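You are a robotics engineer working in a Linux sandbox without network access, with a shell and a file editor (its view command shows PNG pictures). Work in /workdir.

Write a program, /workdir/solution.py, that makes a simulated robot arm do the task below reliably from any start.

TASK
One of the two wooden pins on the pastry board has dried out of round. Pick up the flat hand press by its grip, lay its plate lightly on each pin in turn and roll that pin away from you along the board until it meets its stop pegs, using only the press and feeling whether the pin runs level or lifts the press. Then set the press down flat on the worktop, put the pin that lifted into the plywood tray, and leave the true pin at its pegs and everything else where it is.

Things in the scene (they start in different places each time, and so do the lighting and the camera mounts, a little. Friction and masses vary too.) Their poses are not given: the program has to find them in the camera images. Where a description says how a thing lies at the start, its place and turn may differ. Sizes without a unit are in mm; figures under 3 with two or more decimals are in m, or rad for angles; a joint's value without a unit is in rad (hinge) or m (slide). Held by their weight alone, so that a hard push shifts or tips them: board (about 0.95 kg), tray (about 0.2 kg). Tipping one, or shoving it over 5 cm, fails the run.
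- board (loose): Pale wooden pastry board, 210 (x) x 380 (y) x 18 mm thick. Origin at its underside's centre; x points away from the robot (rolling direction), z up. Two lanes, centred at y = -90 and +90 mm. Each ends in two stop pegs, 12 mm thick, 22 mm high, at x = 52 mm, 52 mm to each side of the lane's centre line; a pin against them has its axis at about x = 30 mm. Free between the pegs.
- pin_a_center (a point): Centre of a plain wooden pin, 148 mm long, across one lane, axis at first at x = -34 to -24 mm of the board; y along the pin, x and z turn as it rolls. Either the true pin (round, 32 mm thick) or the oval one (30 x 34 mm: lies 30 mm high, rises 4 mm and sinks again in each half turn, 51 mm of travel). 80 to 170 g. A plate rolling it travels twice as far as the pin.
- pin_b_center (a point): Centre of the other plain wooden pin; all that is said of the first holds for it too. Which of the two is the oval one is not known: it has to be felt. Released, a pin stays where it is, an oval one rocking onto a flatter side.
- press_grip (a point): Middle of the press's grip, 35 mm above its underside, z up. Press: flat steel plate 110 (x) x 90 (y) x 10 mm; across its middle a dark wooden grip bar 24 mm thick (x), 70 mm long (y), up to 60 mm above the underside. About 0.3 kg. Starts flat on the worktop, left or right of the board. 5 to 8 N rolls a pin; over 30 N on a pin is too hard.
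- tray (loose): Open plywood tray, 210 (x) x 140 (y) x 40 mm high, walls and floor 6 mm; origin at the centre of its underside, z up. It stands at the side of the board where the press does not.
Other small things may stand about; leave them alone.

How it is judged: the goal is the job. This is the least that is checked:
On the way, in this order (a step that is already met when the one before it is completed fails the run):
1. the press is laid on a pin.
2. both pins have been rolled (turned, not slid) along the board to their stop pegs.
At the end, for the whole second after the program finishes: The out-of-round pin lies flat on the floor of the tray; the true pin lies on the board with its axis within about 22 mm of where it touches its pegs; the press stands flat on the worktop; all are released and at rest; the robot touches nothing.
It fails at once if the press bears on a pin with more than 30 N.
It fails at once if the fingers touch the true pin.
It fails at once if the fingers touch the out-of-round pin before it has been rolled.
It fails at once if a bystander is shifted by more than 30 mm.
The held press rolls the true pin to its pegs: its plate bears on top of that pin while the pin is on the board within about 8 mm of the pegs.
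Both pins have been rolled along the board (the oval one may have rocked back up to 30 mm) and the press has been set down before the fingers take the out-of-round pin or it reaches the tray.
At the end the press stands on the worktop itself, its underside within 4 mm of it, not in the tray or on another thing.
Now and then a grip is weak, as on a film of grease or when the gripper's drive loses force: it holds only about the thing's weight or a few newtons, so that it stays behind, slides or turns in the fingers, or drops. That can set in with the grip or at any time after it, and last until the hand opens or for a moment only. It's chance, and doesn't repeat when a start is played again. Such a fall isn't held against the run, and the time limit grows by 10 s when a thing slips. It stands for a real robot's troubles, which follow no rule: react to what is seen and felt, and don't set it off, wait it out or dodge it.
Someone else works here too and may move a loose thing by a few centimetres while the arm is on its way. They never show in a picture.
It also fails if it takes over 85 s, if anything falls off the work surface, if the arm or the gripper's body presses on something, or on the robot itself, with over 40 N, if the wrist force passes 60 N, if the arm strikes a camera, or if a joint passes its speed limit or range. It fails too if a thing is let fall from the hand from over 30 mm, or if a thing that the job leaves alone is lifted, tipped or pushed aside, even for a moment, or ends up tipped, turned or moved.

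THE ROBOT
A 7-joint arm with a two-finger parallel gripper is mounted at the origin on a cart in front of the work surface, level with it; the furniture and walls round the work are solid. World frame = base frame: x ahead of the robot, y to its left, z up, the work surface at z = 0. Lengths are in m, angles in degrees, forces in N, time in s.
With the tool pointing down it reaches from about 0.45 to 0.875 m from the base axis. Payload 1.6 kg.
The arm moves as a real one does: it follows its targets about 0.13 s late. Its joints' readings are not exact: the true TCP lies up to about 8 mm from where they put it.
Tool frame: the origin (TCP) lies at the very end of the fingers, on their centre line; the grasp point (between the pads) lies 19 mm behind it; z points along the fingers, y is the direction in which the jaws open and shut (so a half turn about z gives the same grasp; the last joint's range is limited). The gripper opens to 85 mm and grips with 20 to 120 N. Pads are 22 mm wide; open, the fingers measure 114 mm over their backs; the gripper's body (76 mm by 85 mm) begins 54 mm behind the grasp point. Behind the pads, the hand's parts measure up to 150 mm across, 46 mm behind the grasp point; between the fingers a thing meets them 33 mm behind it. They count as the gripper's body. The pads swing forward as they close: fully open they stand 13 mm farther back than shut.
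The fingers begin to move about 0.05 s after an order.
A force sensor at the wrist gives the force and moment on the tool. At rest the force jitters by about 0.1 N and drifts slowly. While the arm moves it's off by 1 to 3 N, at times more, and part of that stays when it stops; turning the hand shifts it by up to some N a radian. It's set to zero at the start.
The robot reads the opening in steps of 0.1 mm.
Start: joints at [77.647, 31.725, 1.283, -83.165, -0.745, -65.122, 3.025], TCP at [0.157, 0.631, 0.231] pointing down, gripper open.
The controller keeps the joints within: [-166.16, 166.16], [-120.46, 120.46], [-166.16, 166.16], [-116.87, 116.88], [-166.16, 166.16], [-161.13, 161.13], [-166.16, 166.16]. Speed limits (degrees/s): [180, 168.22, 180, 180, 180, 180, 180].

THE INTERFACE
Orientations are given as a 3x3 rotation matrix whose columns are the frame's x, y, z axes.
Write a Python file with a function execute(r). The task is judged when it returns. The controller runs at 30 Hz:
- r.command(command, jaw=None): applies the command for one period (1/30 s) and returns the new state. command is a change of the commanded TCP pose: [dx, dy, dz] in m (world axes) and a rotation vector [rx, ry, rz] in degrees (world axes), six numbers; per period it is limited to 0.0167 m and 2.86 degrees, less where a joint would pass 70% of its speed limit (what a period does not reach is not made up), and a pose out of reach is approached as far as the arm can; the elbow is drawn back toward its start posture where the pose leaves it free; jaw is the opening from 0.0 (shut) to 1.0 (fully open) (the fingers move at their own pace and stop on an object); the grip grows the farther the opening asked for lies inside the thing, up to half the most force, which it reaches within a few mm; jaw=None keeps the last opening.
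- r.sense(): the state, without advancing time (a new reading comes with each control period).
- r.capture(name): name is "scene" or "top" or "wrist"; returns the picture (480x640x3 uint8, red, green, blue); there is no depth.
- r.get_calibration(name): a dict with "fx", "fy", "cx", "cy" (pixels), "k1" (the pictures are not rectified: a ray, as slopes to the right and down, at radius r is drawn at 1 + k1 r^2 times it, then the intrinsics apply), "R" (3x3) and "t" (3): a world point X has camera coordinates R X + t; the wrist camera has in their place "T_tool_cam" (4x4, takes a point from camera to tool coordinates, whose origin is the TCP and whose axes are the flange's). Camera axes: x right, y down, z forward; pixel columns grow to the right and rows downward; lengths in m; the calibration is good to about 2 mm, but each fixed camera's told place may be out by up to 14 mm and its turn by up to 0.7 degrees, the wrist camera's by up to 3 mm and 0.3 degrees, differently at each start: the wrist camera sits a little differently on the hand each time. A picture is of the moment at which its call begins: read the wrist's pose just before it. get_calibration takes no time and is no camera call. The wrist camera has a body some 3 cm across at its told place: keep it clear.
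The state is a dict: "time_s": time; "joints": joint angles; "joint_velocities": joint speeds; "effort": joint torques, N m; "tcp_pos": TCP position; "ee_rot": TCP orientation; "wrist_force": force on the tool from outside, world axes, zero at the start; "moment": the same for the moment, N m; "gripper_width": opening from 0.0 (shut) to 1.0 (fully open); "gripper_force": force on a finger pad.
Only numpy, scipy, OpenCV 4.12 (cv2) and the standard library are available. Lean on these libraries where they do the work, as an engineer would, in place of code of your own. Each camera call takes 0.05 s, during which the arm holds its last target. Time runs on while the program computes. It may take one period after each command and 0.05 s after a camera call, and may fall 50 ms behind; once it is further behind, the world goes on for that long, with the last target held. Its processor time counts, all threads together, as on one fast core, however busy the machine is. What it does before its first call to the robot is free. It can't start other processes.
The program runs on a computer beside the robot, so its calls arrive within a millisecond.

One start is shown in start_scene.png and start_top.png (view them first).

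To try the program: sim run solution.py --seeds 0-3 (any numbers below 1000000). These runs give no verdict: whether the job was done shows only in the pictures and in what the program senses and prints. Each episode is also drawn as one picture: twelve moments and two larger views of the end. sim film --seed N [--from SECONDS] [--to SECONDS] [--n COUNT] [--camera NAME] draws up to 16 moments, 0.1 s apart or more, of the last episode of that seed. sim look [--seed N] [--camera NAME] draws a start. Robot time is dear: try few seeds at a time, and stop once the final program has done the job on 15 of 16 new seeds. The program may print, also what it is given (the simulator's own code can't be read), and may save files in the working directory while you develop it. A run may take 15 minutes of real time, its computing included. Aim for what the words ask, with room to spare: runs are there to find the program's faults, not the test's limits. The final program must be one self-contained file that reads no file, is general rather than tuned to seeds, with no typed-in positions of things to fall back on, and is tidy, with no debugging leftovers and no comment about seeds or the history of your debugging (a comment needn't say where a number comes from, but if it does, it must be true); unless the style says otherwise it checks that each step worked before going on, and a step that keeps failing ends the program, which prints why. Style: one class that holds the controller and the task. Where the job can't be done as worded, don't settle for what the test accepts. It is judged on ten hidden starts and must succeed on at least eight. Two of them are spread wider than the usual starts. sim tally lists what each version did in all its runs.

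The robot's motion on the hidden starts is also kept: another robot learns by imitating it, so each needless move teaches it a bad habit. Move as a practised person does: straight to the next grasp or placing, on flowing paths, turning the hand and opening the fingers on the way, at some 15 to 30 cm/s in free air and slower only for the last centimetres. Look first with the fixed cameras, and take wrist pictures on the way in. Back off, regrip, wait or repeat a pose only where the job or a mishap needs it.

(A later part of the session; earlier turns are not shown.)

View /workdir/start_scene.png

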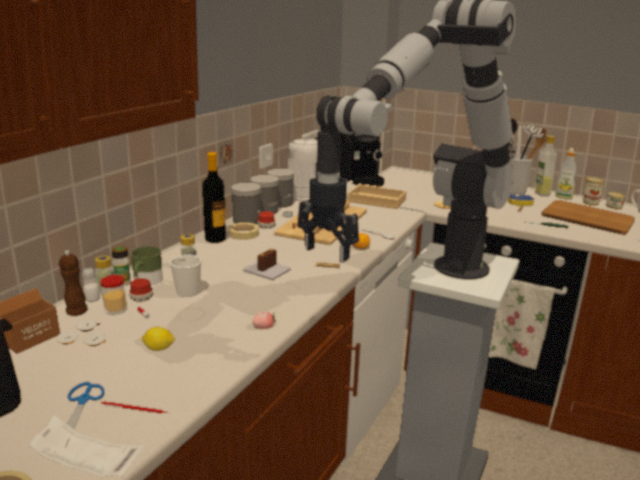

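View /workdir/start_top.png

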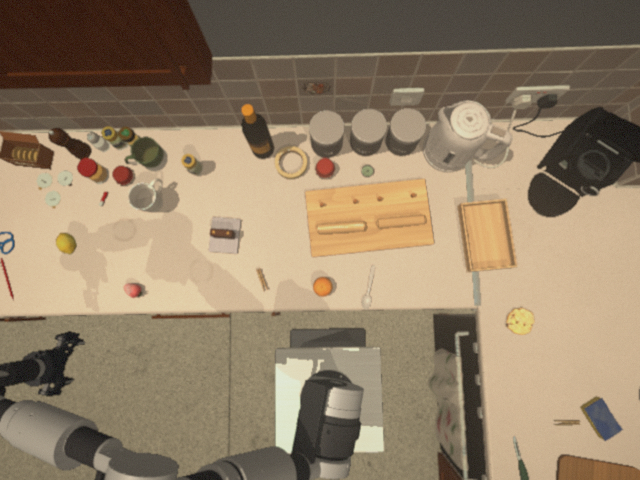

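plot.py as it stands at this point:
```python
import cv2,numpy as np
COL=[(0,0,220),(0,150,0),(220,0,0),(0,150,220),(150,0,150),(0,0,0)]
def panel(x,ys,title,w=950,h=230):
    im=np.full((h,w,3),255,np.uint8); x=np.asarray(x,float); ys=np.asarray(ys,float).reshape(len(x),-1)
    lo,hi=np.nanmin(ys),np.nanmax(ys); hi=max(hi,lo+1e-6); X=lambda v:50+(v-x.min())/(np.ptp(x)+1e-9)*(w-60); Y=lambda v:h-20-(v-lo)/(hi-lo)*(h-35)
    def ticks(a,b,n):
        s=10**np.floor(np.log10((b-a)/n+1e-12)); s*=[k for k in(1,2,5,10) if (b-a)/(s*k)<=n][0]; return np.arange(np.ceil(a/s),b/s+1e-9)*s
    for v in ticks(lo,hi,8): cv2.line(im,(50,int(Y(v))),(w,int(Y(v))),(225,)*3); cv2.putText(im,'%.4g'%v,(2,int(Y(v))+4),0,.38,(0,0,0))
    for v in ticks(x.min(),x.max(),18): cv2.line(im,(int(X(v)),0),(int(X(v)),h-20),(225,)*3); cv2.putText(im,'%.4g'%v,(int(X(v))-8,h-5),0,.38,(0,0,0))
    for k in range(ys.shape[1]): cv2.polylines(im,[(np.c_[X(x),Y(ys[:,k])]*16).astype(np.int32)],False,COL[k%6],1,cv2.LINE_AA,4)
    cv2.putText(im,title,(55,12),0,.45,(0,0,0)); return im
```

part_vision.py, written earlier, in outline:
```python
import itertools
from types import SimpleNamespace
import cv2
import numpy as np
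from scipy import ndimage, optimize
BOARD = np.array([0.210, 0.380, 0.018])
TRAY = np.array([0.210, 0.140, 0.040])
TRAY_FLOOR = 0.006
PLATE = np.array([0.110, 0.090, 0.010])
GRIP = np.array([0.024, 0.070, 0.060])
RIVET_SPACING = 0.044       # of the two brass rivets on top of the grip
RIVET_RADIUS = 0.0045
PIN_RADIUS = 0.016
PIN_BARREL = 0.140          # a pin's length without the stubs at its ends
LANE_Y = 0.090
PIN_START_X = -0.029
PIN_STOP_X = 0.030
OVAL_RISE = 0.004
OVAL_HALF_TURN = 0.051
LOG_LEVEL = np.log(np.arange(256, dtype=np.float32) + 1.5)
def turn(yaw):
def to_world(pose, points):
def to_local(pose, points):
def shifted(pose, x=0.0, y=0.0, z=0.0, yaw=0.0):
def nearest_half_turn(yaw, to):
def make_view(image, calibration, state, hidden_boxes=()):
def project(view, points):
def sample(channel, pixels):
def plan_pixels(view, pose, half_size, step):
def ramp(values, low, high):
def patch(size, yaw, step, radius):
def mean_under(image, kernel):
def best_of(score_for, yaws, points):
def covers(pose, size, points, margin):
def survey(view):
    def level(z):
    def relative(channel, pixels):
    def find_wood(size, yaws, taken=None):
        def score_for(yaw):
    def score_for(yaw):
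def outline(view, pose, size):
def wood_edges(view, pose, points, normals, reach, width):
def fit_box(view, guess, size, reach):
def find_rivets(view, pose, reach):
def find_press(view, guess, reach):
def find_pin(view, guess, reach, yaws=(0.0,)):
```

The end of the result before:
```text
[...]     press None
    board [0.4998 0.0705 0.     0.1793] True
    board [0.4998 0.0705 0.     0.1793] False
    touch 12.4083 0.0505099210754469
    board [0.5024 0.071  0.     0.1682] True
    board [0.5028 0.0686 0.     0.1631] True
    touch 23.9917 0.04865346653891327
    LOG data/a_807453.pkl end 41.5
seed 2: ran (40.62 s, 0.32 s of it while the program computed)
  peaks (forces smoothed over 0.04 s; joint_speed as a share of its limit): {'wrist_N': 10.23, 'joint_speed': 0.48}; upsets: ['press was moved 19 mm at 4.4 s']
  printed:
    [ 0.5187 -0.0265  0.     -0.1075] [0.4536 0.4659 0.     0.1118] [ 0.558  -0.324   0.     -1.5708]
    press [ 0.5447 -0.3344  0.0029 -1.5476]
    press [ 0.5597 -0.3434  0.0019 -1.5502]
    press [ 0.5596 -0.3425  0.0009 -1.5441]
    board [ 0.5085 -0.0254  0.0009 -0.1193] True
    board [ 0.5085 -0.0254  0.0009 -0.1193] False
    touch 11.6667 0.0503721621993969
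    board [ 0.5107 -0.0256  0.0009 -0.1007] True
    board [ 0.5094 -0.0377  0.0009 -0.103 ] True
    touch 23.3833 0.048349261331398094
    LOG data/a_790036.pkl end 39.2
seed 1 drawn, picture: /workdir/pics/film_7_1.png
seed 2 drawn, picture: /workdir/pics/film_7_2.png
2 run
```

```bash
cd /workdir; cat > show.py <<'E'
import pickle,sys
from plot import *
def load(f):
    d=pickle.load(open(f,'rb')); L=d['log']; g=lambda k:np.array([s[k] for c,j,s in L]); 
    d.update(t=g('time_s'),c=np.array([c[:3] for c,j,s in L])+d['s0']['tcp_pos'],p=g('tcp_pos'),F=g('wrist_force'),M=g('moment'),w=g('gripper_width')*85,gf=g('gripper_force'),R=g('ee_rot'),q=g('joints'))
    return d
def pics(d,out,sel=None,n=5):
    ims=[]
    for k,(nm,s,im) in enumerate(d['pics']):
        if sel and not sel[0]<=s['time_s']<=sel[1]: continue
        im=cv2.resize(im[...,::-1],None,fx=.62,fy=.62,interpolation=cv2.INTER_AREA); cv2.putText(im,'%d: %.1f z%.3f'%(k,s['time_s'],s['tcp_pos'][2]),(3,14),0,.5,(255,0,0),2); ims.append(im)
    while len(ims)%n: ims.append(ims[0]*0)
    cv2.imwrite(out,np.vstack([np.hstack(ims[i:i+n]) for i in range(0,len(ims),n)]))
def traces(d,a,b):
    m=(d['t']>a)&(d['t']<b); t=d['t'][m]
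    v=np.linalg.norm(np.gradient(d['p'],d['t'],axis=0),axis=1)
    return np.vstack([panel(t,d['F'][m],'F'),panel(t,d['M'][m],'M'),panel(t,np.c_[d['p'][m,2],d['c'][m,2]]*1000,'z, zcmd'),panel(t,(d['p'][m,:2]-d['p'][m][0,:2])*1000,'xy'),panel(t,v[m],'speed',h=150),panel(t,np.c_[d['w'][m],d['gf'][m]],'w, gf',h=150),panel(t,d['q'][m][:,[3,6]],'q4 q7',h=150)])
if __name__=='__main__':
    d=load(sys.argv[1]); pics(d,'mp.png'); r=[float(x) for x in sys.argv[2:]] or [0,99]
    cv2.imwrite('mt.png',np.hstack([traces(d,*r[i:i+2]) for i in range(0,len(r),2)]))
E
python3 show.py data/a_807453.pkl 11.8 19.3 23.4 30.8; cp mp.png mp1.png; cp mt.png mt1.png; python3 show.py data/a_790036.pkl 11.1 18.5 22.8 30.2
```

View /workdir/mp1.png

View /workdir/mt1.png

View /workdir/mp.png

View /workdir/mt.png

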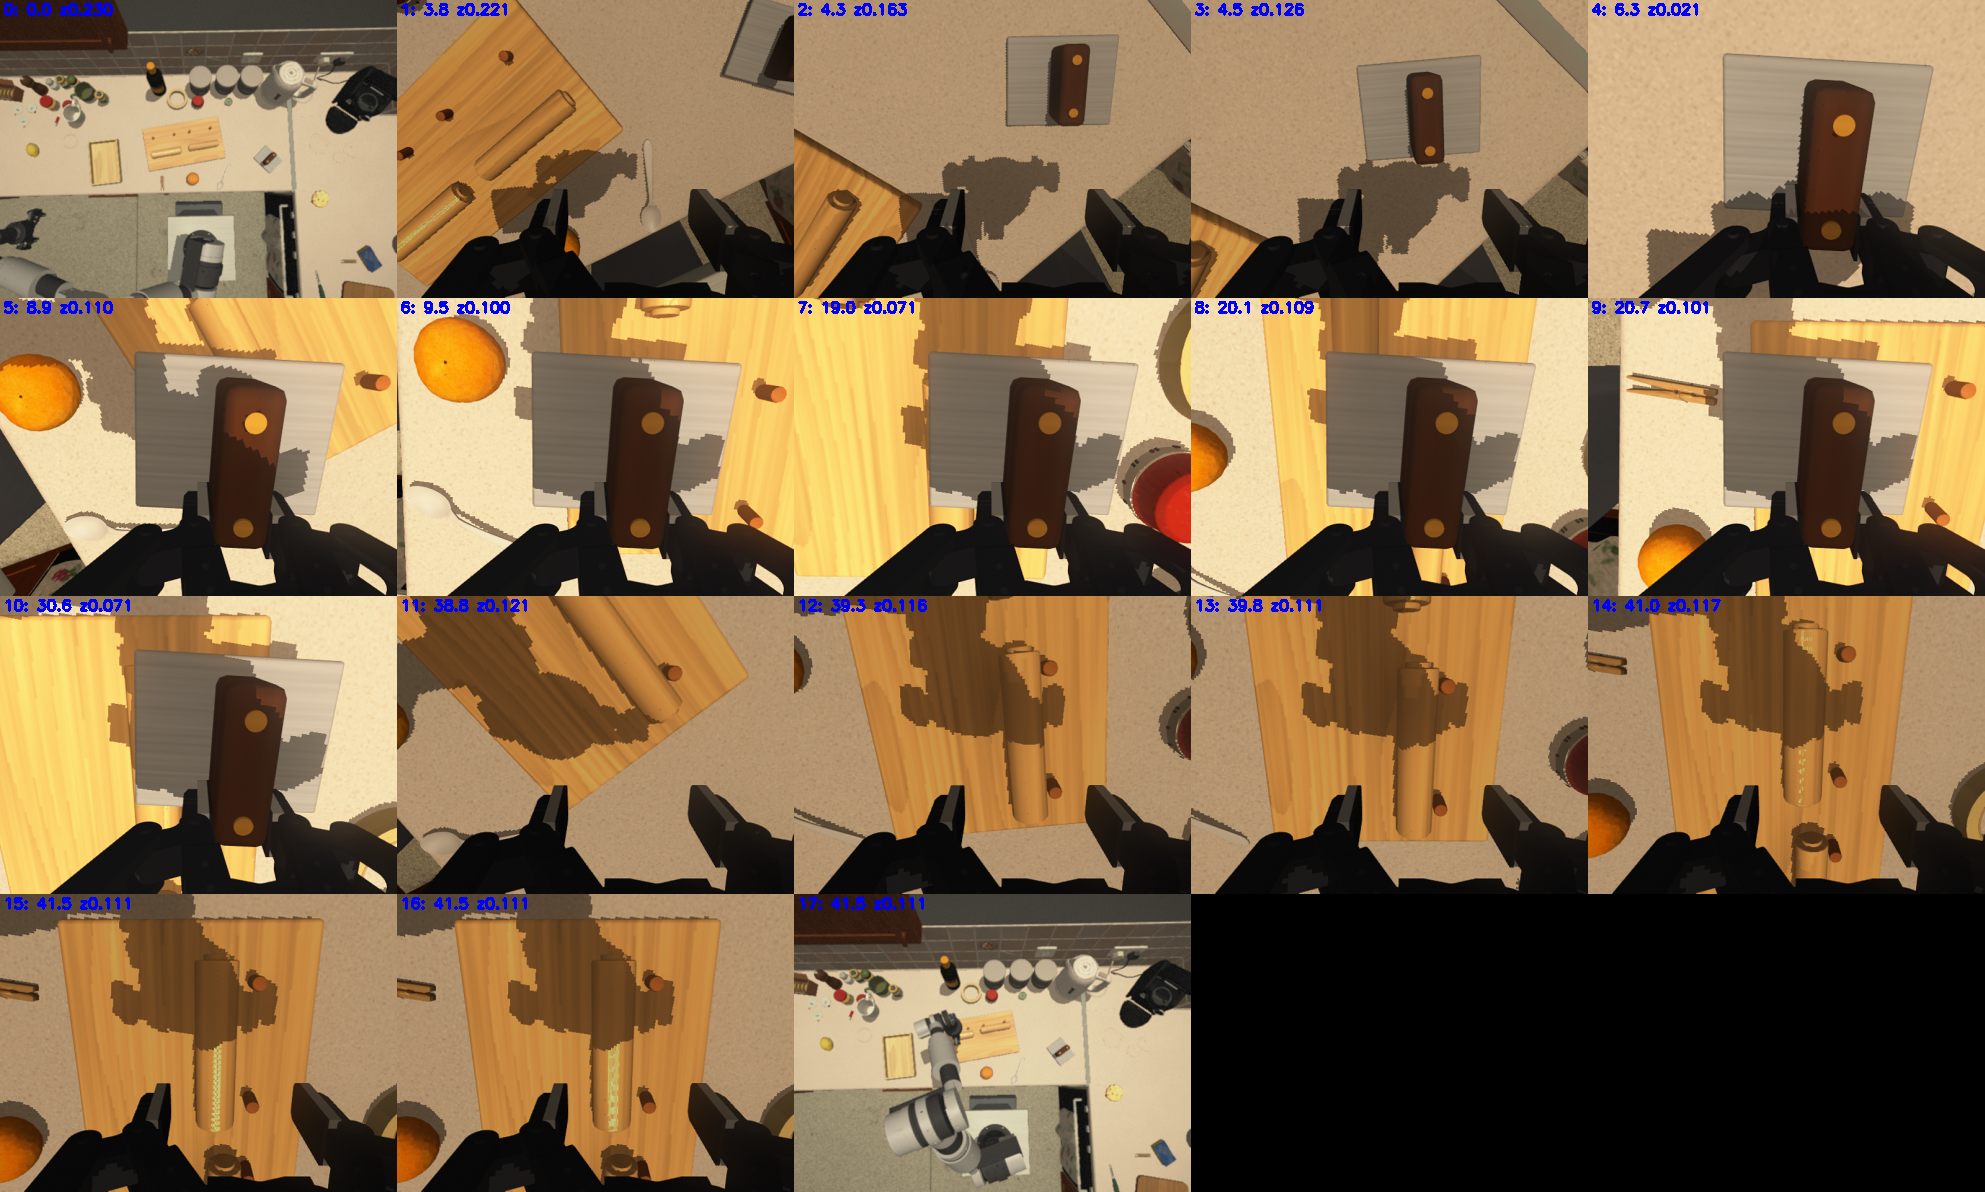

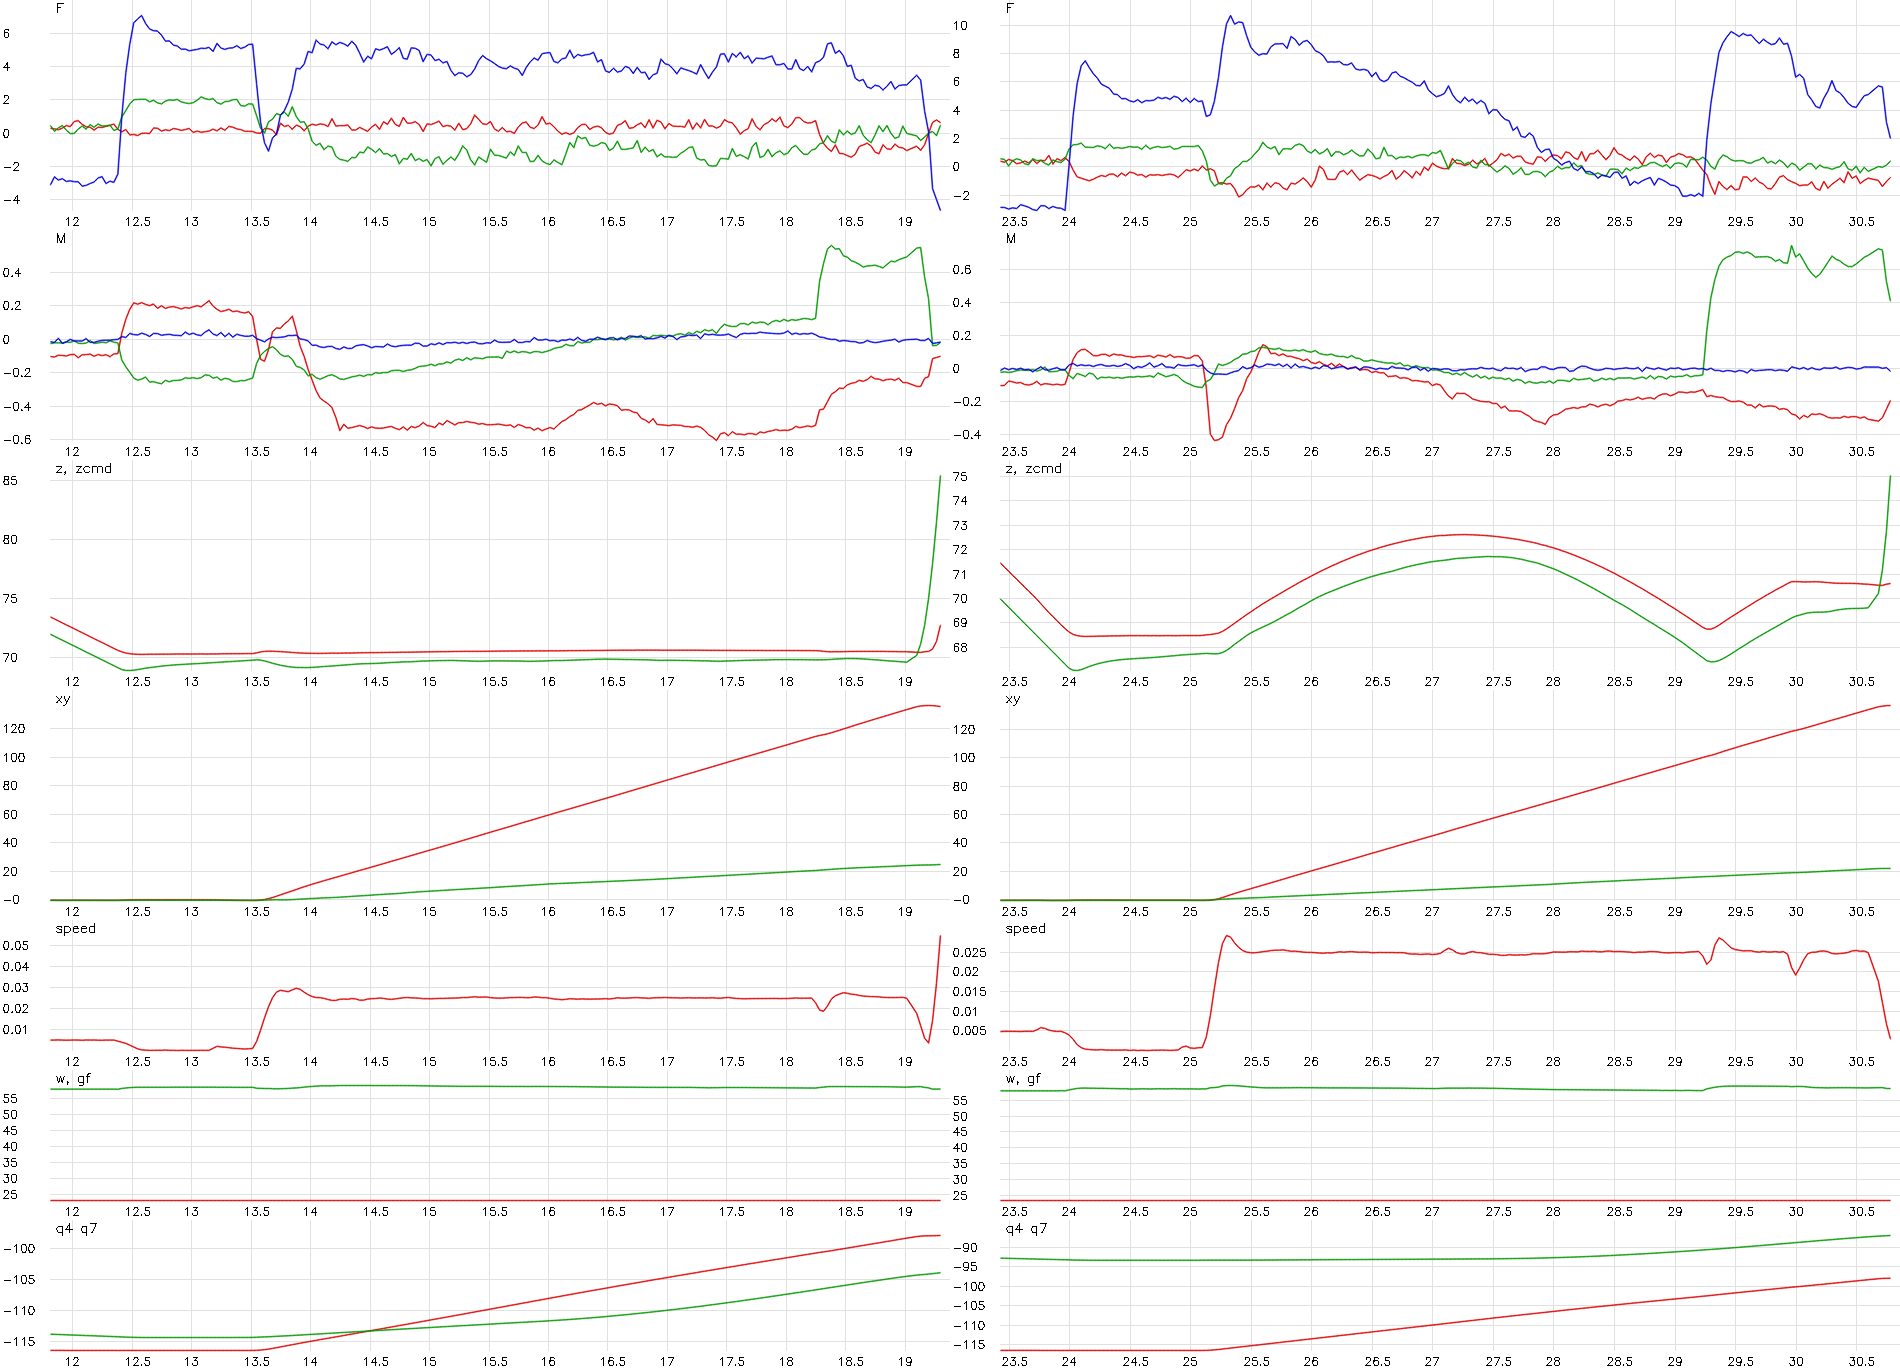

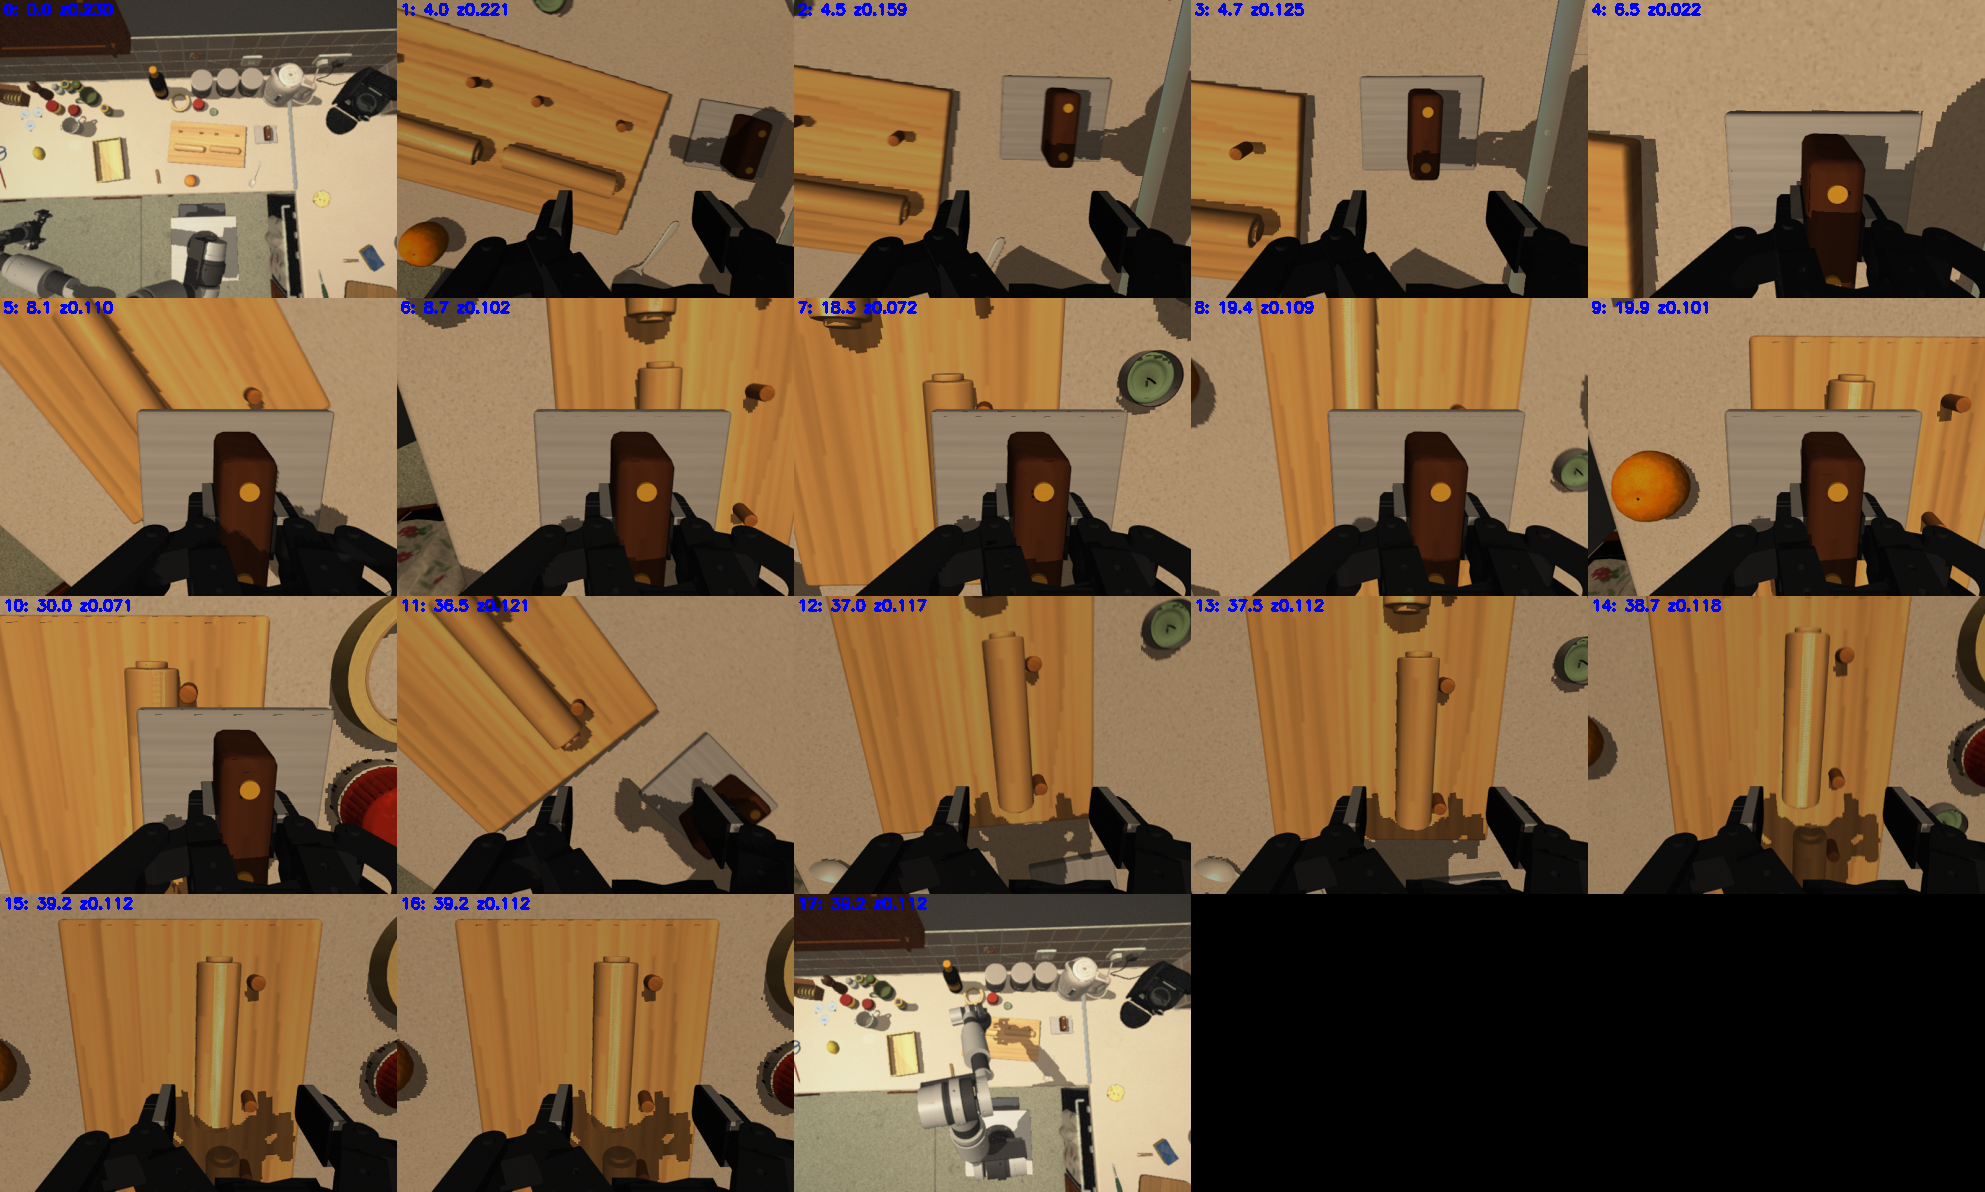

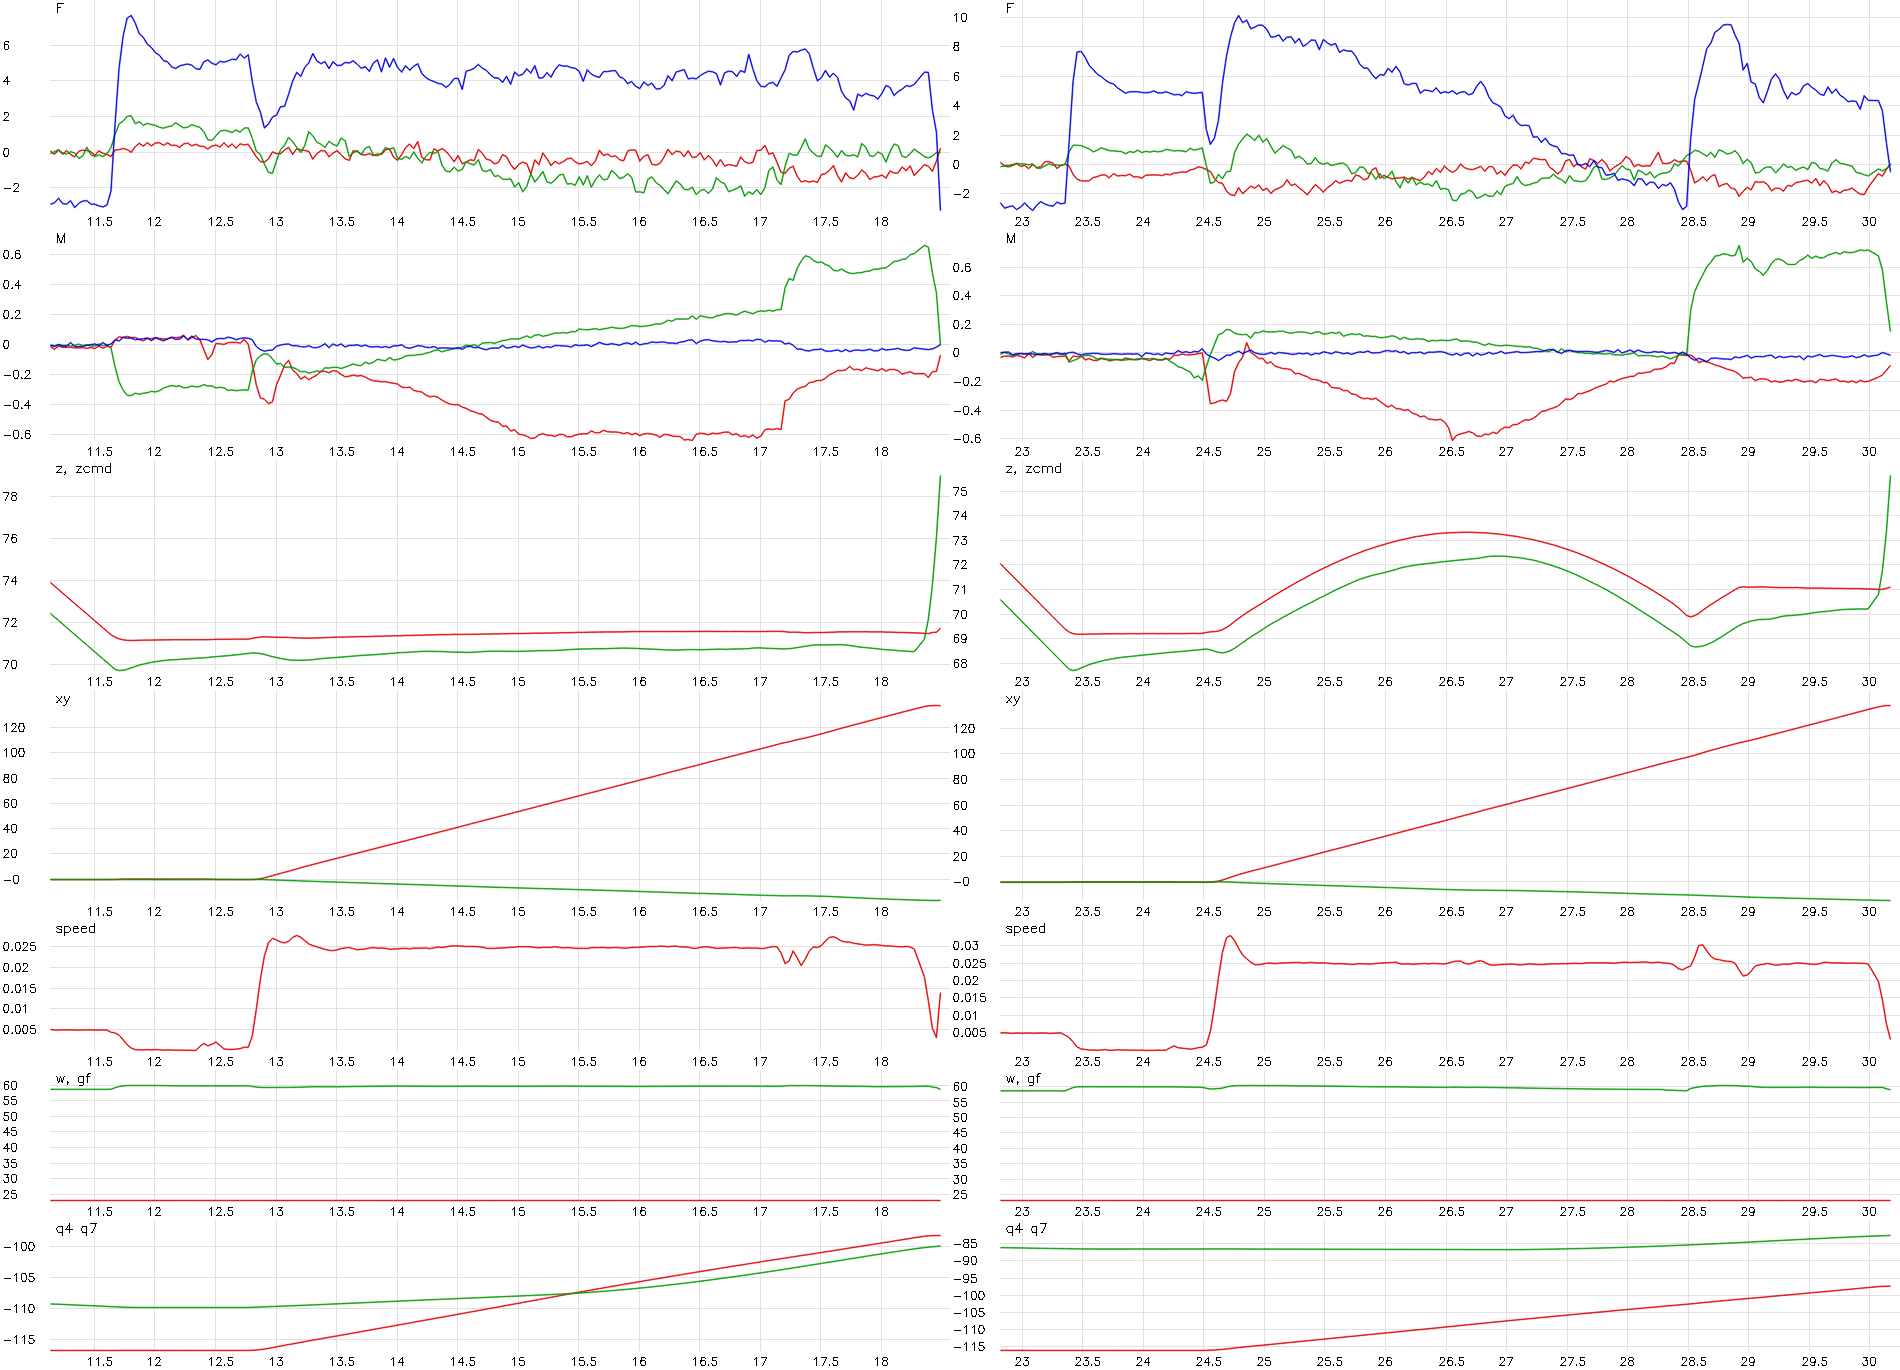

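```bash
cd /workdir; cat > t8.py <<'E'
from part_vision import *
import part_vision as pv
from show import load
np.set_printoptions(precision=4,suppress=True)
rows=[]
for f,g in (('data/a_807453.pkl',[0.406,-0.312,0,.7]),('data/a_790036.pkl',[.558,-.324,0,-1.57])):
    d=load(f); print(d['cal']['wrist']['T_tool_cam'].ravel()); row=[]
    for k in (2,3,4,6):
        n,s,im=d['pics'][k]; v=make_view(im,d['cal']['wrist'],s,hand_boxes(s['gripper_width']*.085))
        top=np.array(g)+[0,0,.06,0] if k<4 else np.r_[s['tcp_pos']+[0,0,.04],0]
        sp=find_rivets(v,top,.1); print(k,[ (p-s['tcp_pos'])@s['ee_rot'] for p in sp], s['gripper_width']*85)
        px,_=plan_pixels(v,top,(.08,.08),.0007)
        G=lambda a,lo,hi:cv2.cvtColor((ramp(a,lo,hi)*255).astype(np.uint8),cv2.COLOR_GRAY2BGR)
        row+=[cv2.remap(im,px,None,1)[...,::-1],G(sample(v.redness,px),0,1)]
    rows.append(np.hstack(row))
cv2.imwrite('m.png',np.vstack(rows))
E
python3 t8.py
```

View /workdir/m.png

```text
[ 0.0003 -0.9578 -0.2874  0.0725  1.     -0.0001  0.0013 -0.021  -0.0013
 -0.2874  0.9578 -0.1412  0.      0.      0.      1.    ]
2 [array([0.0731, 0.0511, 0.1027])] 64.96428571428571
3 [array([0.0053, 0.0123, 0.0662]), array([0.0497, 0.0085, 0.0663]), array([-0.0089,  0.0134,  0.0662])] 64.96428571428571
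4 [array([ 0.0495,  0.0009, -0.04  ])] 23.42974238875878
6 [array([ 0.0682,  0.0043, -0.04  ]), array([ 0.0829, -0.0084, -0.04  ])] 23.42974238875878
[ 0.0003 -0.9578 -0.2874  0.0725  1.     -0.0001  0.0013 -0.021  -0.0013
 -0.2874  0.9578 -0.1412  0.      0.      0.      1.    ]
2 [array([0.0336, 0.046 , 0.099 ]), array([-0.0109,  0.0448,  0.0991])] 64.96428571428571
3 [array([0.036 , 0.0091, 0.0649]), array([-0.0082,  0.0094,  0.0649]), array([ 0.0413, -0.0905,  0.0648]), array([-0.0084, -0.0964,  0.0648]), array([ 0.0035, -0.095 ,  0.0648]), array([-0.0212, -0.0979,  0.0648]), array([ 0.0186, -0.0931,  0.0648])] 64.96428571428571
4 [] 23.216744730679157
6 [] 23.216744730679157
```

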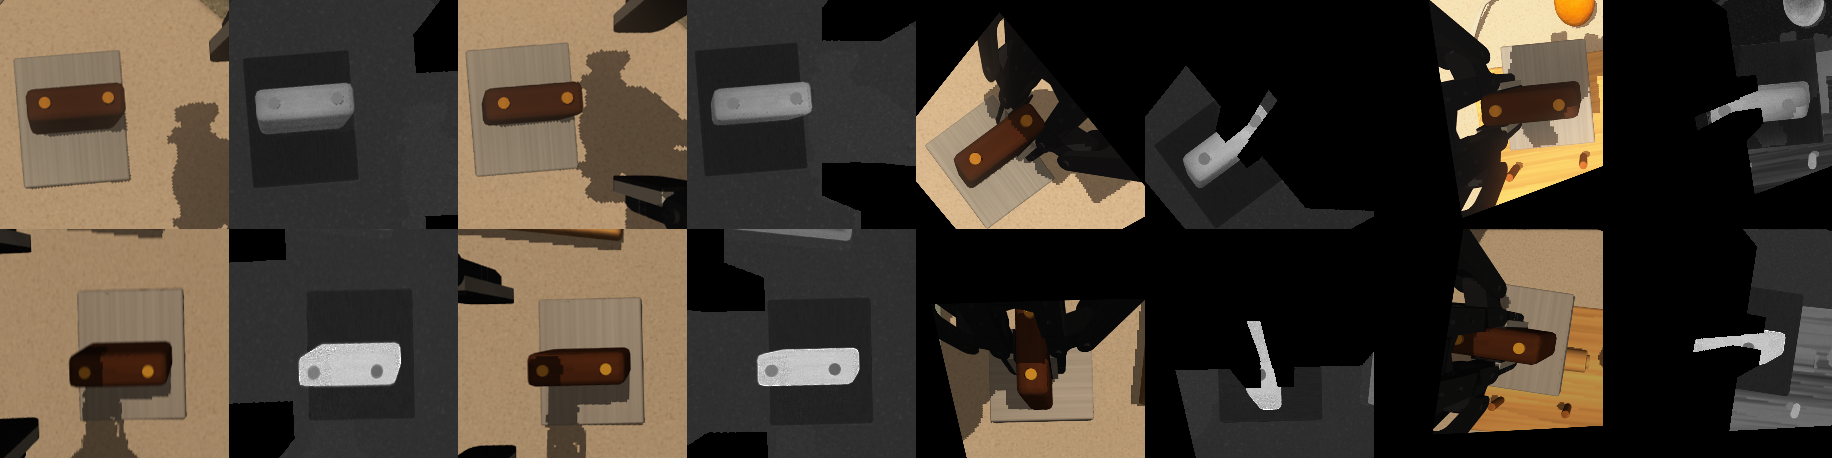

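```bash
cd /workdir; cat > t9.py <<'E'
from part_vision import *
from show import load
from plot import panel
np.set_printoptions(precision=4,suppress=True,linewidth=160)
P=[]
for f,rolls in (('data/a_807453.pkl',[(13.3,19,.179),(24.9,30.6,.163)]),('data/a_790036.pkl',[(12.6,18.3,-.119),(24.3,30,-.103)])):
    d=load(f)
    for a,b,yaw in rolls:
        i=np.searchsorted(d['t'],a); j=np.searchsorted(d['t'],b); k=np.searchsorted(d['t'],a-1.5)
        print('r meas',np.hypot(*d['p'][i,:2]),'r cmd',np.hypot(*d['c'][i,:2]),'q',d['q'][i])
        R=turn(yaw); s=(d['p'][i:j]-d['p'][i])@R[:,0]; z=d['p'][i:j,2]
        N=d['F'][i:j,2]-d['F'][k-8:k,2].mean(); M=(d['M'][i:j]-d['M'][k-8:k].mean(0))@R[:,1]
        slope=np.r_[np.zeros(3),(z[3:]-z[:-3])/np.maximum(s[3:]-s[:-3],.002)]
        off=-.059+s-np.minimum(-.029+s/2,.03)
        drag=(M/np.maximum(N,3)-off)/.21-slope
        Fx=-(d['F'][i:j]-d['F'][k-8:k].mean(0))@R[:,0]/np.maximum(N,3)-slope
        P.append(panel(s*1000,np.c_[drag,Fx,slope,N/50],'drag(M), drag(F), slope, N/50',h=300))
cv2.imwrite('m.png',np.vstack([np.hstack(P[:2]),np.hstack(P[2:])]))
E
python3 t9.py
```

View /workdir/m.png

```text
r meas 0.4588934730590051 r cmd 0.4586939708385576 q [  11.9528   31.6639  -15.7943 -116.4081   14.8916  -33.7753 -114.3159]
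r meas 0.45515393958229 r cmd 0.45469656189100455 q [  36.2833   32.3775  -18.1954 -116.3854   17.5061  -33.75    -93.2631]
r meas 0.45238515085124464 r cmd 0.4522172139031641 q [   3.7477   31.9344  -18.3818 -116.6772   17.3883  -33.9113 -109.7314]
r meas 0.46399107081190777 r cmd 0.4636404535440932 q [  21.7164   31.7735  -14.5756 -116.0142   13.7721  -33.7825  -86.3583]
```

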